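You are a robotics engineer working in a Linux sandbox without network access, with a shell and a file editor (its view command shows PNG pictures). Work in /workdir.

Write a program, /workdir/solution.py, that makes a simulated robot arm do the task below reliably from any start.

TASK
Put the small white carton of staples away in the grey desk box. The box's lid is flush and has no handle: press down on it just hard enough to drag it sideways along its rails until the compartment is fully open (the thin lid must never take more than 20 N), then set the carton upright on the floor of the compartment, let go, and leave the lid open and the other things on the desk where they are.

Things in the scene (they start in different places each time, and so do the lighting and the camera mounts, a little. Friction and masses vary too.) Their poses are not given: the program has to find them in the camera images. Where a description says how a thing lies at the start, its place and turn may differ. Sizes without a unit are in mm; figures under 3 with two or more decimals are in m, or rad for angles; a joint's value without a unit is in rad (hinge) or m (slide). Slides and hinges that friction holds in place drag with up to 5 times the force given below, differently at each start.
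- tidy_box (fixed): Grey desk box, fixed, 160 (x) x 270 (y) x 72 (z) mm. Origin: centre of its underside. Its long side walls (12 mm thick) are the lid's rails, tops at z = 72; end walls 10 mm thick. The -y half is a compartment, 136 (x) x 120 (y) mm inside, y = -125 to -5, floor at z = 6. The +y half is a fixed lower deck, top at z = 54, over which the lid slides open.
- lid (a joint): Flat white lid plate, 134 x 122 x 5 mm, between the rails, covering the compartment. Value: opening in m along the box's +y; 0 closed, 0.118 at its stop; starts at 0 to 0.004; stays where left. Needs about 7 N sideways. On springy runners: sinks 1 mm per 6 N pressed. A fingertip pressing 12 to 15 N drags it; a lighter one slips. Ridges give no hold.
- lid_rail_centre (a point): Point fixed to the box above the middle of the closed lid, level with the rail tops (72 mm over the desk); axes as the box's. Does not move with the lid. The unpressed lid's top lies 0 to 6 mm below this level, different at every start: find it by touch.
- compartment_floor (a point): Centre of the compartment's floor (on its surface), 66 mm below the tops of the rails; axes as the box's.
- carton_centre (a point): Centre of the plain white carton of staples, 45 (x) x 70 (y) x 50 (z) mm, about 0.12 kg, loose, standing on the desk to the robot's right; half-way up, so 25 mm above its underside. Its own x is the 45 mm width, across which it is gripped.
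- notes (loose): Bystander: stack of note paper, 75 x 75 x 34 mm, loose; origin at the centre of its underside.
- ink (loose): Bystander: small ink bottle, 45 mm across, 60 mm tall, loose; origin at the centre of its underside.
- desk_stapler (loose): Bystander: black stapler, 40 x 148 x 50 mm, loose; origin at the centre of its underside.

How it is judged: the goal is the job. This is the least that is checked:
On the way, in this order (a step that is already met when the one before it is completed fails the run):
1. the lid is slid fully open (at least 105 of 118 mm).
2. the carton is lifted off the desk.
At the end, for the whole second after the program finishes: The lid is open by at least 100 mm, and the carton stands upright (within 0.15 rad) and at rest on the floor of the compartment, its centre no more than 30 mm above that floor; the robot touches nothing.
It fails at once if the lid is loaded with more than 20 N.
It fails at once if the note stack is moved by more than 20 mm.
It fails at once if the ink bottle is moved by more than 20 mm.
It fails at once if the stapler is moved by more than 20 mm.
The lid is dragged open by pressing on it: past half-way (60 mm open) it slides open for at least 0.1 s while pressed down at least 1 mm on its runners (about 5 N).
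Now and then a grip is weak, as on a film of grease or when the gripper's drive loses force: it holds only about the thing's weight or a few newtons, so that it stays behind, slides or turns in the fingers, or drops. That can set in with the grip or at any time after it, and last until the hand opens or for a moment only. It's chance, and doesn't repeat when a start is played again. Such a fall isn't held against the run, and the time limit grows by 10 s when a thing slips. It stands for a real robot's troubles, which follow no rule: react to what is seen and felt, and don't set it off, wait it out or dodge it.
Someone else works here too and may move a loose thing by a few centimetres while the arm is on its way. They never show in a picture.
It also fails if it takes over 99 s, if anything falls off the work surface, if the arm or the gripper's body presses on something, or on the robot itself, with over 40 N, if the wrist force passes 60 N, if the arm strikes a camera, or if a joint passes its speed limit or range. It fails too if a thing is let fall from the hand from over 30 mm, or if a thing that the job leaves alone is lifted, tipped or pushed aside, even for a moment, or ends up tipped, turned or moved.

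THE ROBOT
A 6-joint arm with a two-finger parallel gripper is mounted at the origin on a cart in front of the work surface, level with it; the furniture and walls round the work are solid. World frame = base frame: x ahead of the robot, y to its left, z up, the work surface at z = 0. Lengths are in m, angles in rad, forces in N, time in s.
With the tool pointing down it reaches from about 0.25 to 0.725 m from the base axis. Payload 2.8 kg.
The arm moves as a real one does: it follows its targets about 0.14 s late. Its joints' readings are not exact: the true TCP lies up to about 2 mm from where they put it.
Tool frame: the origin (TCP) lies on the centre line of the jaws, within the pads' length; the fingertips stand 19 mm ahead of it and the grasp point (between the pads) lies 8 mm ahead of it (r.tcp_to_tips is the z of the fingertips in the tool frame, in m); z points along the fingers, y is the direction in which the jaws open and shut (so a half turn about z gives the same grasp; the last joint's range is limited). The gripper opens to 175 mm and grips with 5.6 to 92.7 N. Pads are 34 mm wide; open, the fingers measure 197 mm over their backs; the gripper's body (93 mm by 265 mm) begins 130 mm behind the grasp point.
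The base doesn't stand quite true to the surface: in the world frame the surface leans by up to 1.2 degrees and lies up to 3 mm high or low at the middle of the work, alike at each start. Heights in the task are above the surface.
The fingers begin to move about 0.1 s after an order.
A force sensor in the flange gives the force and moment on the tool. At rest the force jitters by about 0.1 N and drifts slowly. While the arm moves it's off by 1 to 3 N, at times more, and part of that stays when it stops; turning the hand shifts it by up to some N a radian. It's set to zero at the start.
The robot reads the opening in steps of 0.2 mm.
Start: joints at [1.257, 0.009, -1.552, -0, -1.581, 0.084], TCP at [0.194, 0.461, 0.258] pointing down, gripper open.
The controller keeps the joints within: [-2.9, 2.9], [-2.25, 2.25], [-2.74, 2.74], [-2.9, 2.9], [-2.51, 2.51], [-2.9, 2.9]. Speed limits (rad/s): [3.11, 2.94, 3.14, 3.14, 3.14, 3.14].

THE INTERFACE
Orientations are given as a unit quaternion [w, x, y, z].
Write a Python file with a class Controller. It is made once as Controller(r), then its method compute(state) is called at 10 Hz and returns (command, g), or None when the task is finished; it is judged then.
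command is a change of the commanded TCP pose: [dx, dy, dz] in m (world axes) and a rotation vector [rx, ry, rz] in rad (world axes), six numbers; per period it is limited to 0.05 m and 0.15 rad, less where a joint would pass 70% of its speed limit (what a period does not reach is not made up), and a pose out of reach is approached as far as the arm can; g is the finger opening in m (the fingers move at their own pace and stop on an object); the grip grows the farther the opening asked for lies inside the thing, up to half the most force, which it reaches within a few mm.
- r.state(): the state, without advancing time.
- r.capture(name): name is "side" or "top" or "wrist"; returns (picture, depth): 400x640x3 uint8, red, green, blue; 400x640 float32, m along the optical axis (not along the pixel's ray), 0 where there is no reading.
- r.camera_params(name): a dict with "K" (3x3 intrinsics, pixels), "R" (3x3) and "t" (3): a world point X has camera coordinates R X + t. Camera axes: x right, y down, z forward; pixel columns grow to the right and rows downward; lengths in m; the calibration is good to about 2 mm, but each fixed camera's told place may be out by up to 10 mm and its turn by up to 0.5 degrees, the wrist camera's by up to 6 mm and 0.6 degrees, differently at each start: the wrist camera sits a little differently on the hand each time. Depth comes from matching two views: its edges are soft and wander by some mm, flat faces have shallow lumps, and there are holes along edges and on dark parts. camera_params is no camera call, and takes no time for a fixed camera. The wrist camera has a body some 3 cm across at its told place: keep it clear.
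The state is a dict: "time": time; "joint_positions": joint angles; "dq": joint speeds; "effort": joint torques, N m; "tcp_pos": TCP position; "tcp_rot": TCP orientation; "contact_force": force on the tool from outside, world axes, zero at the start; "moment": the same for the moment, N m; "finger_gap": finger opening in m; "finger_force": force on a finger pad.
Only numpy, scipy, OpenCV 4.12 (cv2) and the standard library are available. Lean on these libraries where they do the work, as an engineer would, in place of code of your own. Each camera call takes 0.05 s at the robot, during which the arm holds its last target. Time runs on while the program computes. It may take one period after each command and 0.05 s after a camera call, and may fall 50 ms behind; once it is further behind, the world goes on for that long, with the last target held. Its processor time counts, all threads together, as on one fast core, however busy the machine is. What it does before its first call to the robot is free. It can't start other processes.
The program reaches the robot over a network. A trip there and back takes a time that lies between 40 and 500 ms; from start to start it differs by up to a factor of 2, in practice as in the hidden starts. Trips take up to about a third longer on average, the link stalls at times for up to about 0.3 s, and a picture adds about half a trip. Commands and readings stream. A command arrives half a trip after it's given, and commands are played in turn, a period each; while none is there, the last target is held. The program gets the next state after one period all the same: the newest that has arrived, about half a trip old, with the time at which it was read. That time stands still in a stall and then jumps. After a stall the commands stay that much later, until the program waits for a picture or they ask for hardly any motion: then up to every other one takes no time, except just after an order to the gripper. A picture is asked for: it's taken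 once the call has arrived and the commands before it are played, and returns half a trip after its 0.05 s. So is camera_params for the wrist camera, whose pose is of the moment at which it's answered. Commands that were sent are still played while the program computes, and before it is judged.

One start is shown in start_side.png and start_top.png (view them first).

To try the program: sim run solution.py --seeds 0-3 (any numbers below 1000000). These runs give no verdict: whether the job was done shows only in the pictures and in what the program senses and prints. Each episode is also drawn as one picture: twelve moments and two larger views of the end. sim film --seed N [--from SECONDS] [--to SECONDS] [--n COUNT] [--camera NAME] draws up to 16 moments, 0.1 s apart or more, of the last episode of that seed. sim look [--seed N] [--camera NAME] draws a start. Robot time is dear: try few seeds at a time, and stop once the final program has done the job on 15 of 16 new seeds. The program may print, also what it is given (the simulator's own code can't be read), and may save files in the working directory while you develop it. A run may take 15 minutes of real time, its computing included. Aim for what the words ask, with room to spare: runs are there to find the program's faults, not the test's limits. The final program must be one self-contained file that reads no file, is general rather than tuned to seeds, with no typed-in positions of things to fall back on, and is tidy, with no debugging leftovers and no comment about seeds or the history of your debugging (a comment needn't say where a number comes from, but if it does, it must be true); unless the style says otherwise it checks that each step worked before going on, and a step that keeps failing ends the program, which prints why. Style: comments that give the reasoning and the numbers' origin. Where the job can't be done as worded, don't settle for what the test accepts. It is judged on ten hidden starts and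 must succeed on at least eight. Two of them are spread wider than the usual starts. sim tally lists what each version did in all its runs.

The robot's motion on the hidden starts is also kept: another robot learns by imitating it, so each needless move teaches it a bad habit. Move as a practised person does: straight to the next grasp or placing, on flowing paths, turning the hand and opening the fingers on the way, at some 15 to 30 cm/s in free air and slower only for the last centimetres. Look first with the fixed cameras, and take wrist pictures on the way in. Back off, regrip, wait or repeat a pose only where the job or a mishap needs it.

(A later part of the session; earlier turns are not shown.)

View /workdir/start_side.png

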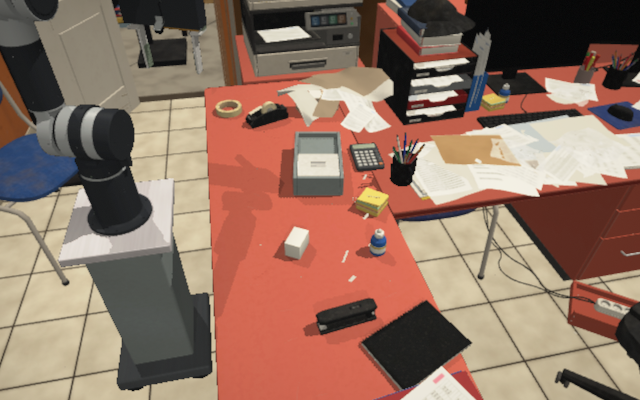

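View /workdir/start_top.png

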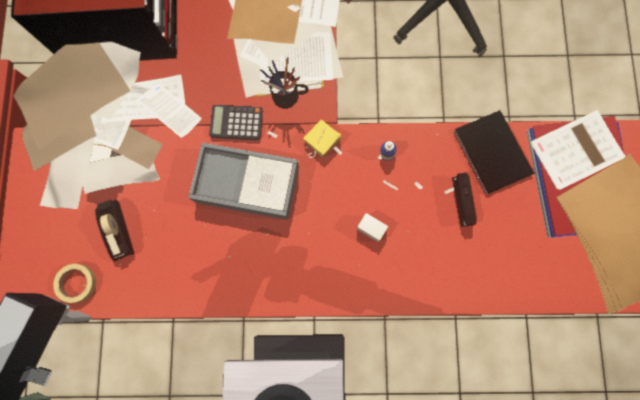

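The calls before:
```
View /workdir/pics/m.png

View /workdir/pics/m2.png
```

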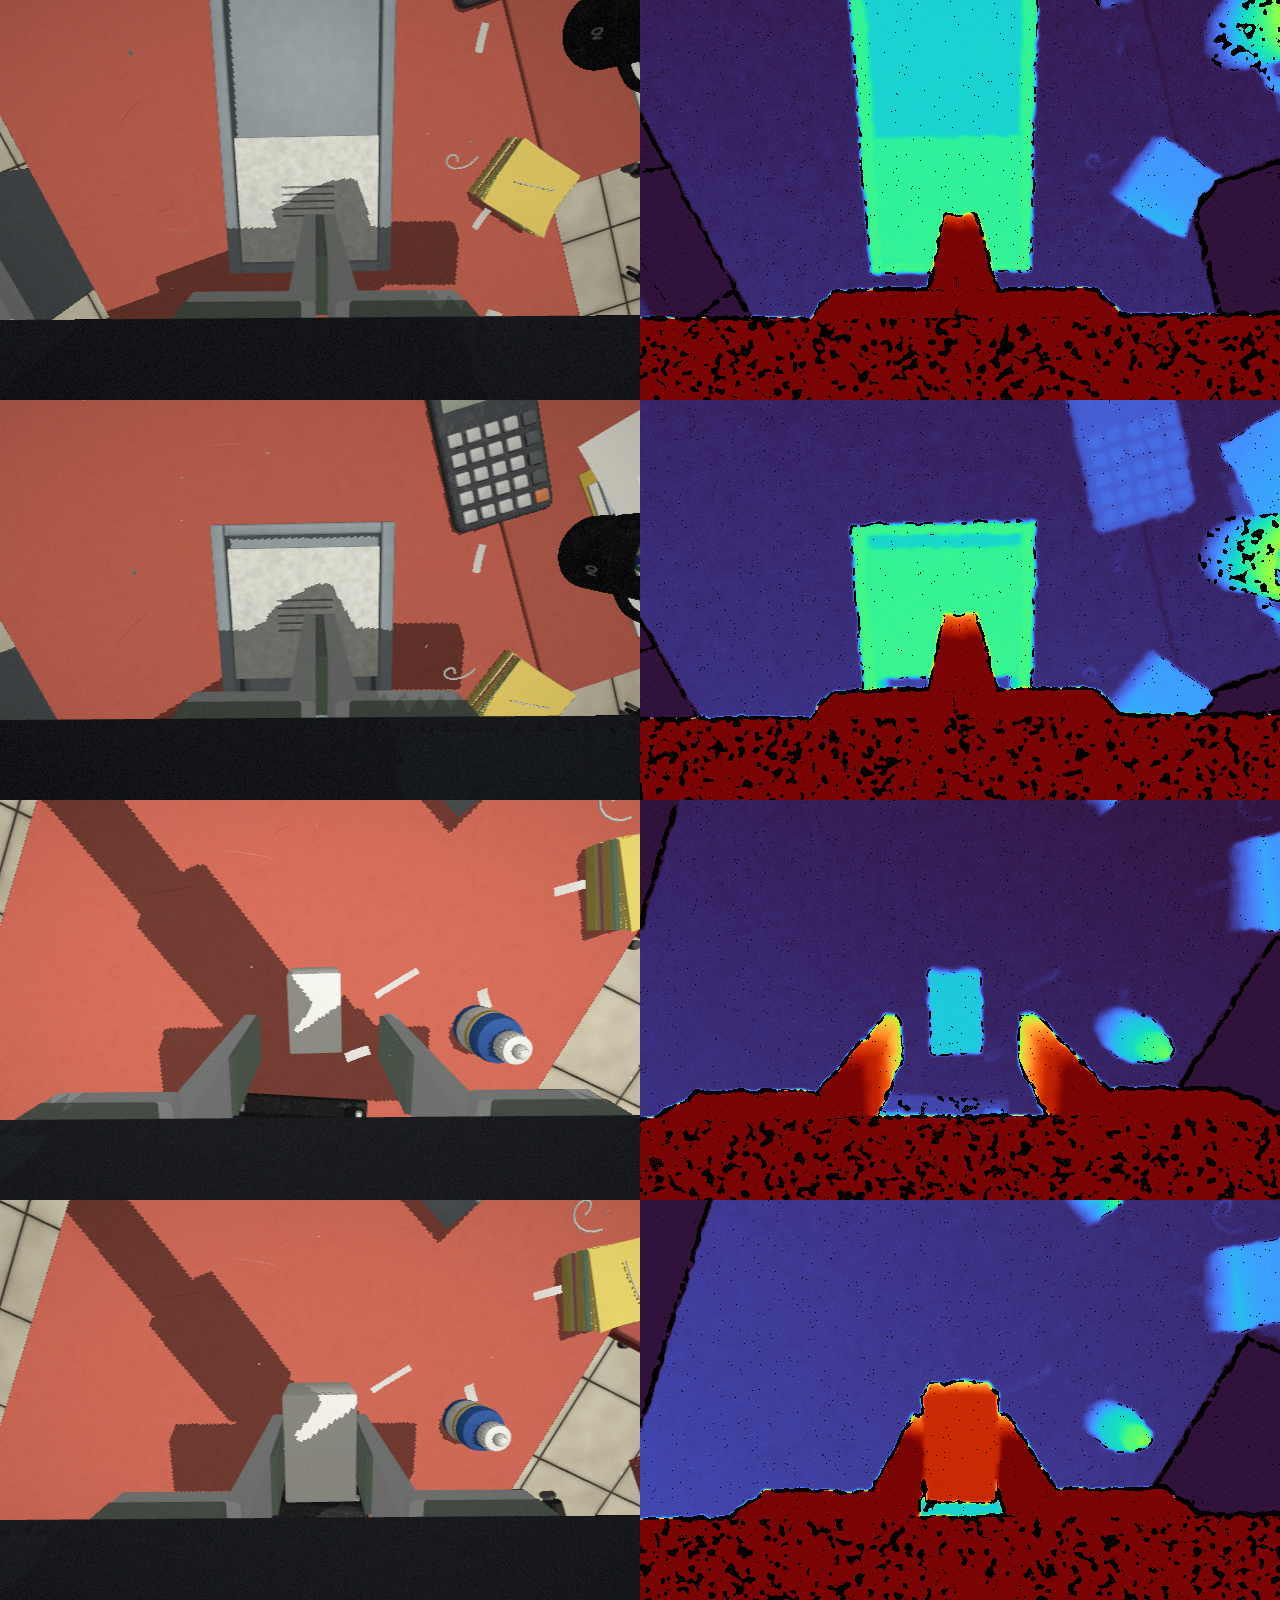

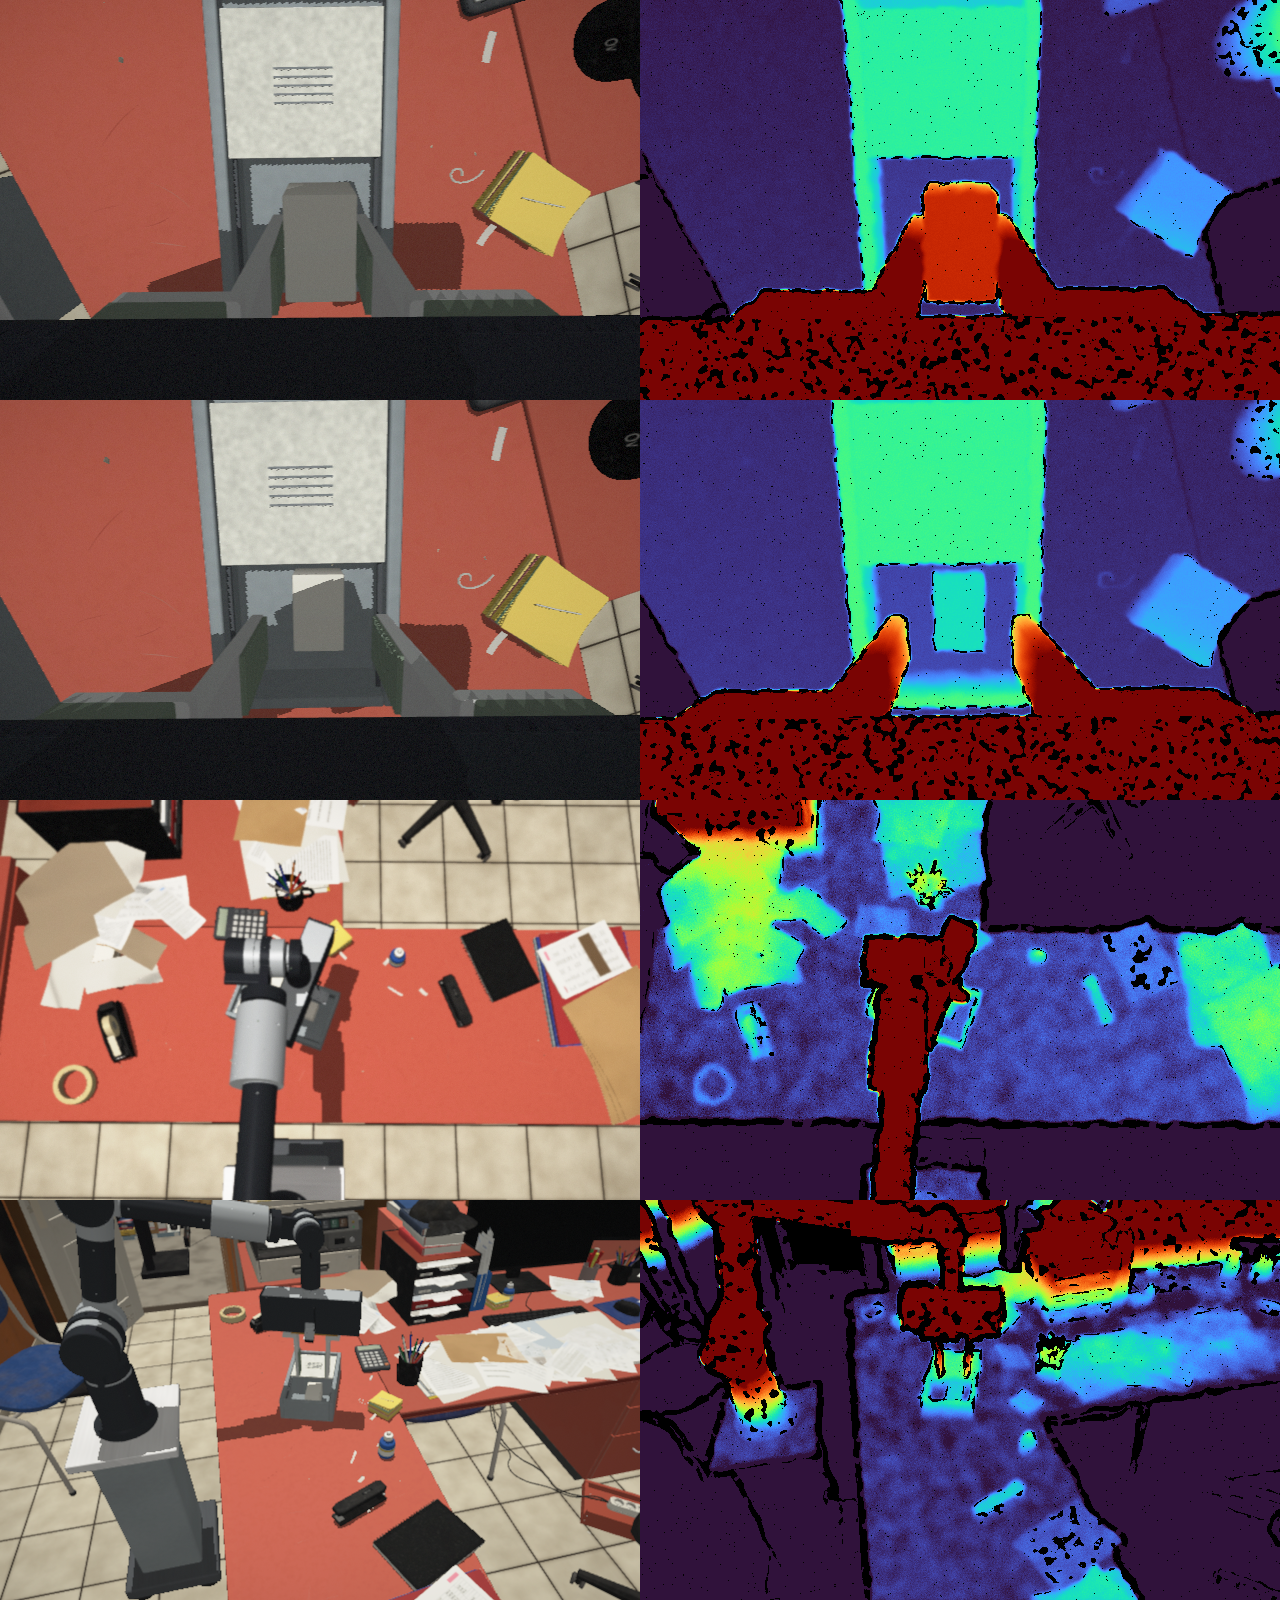

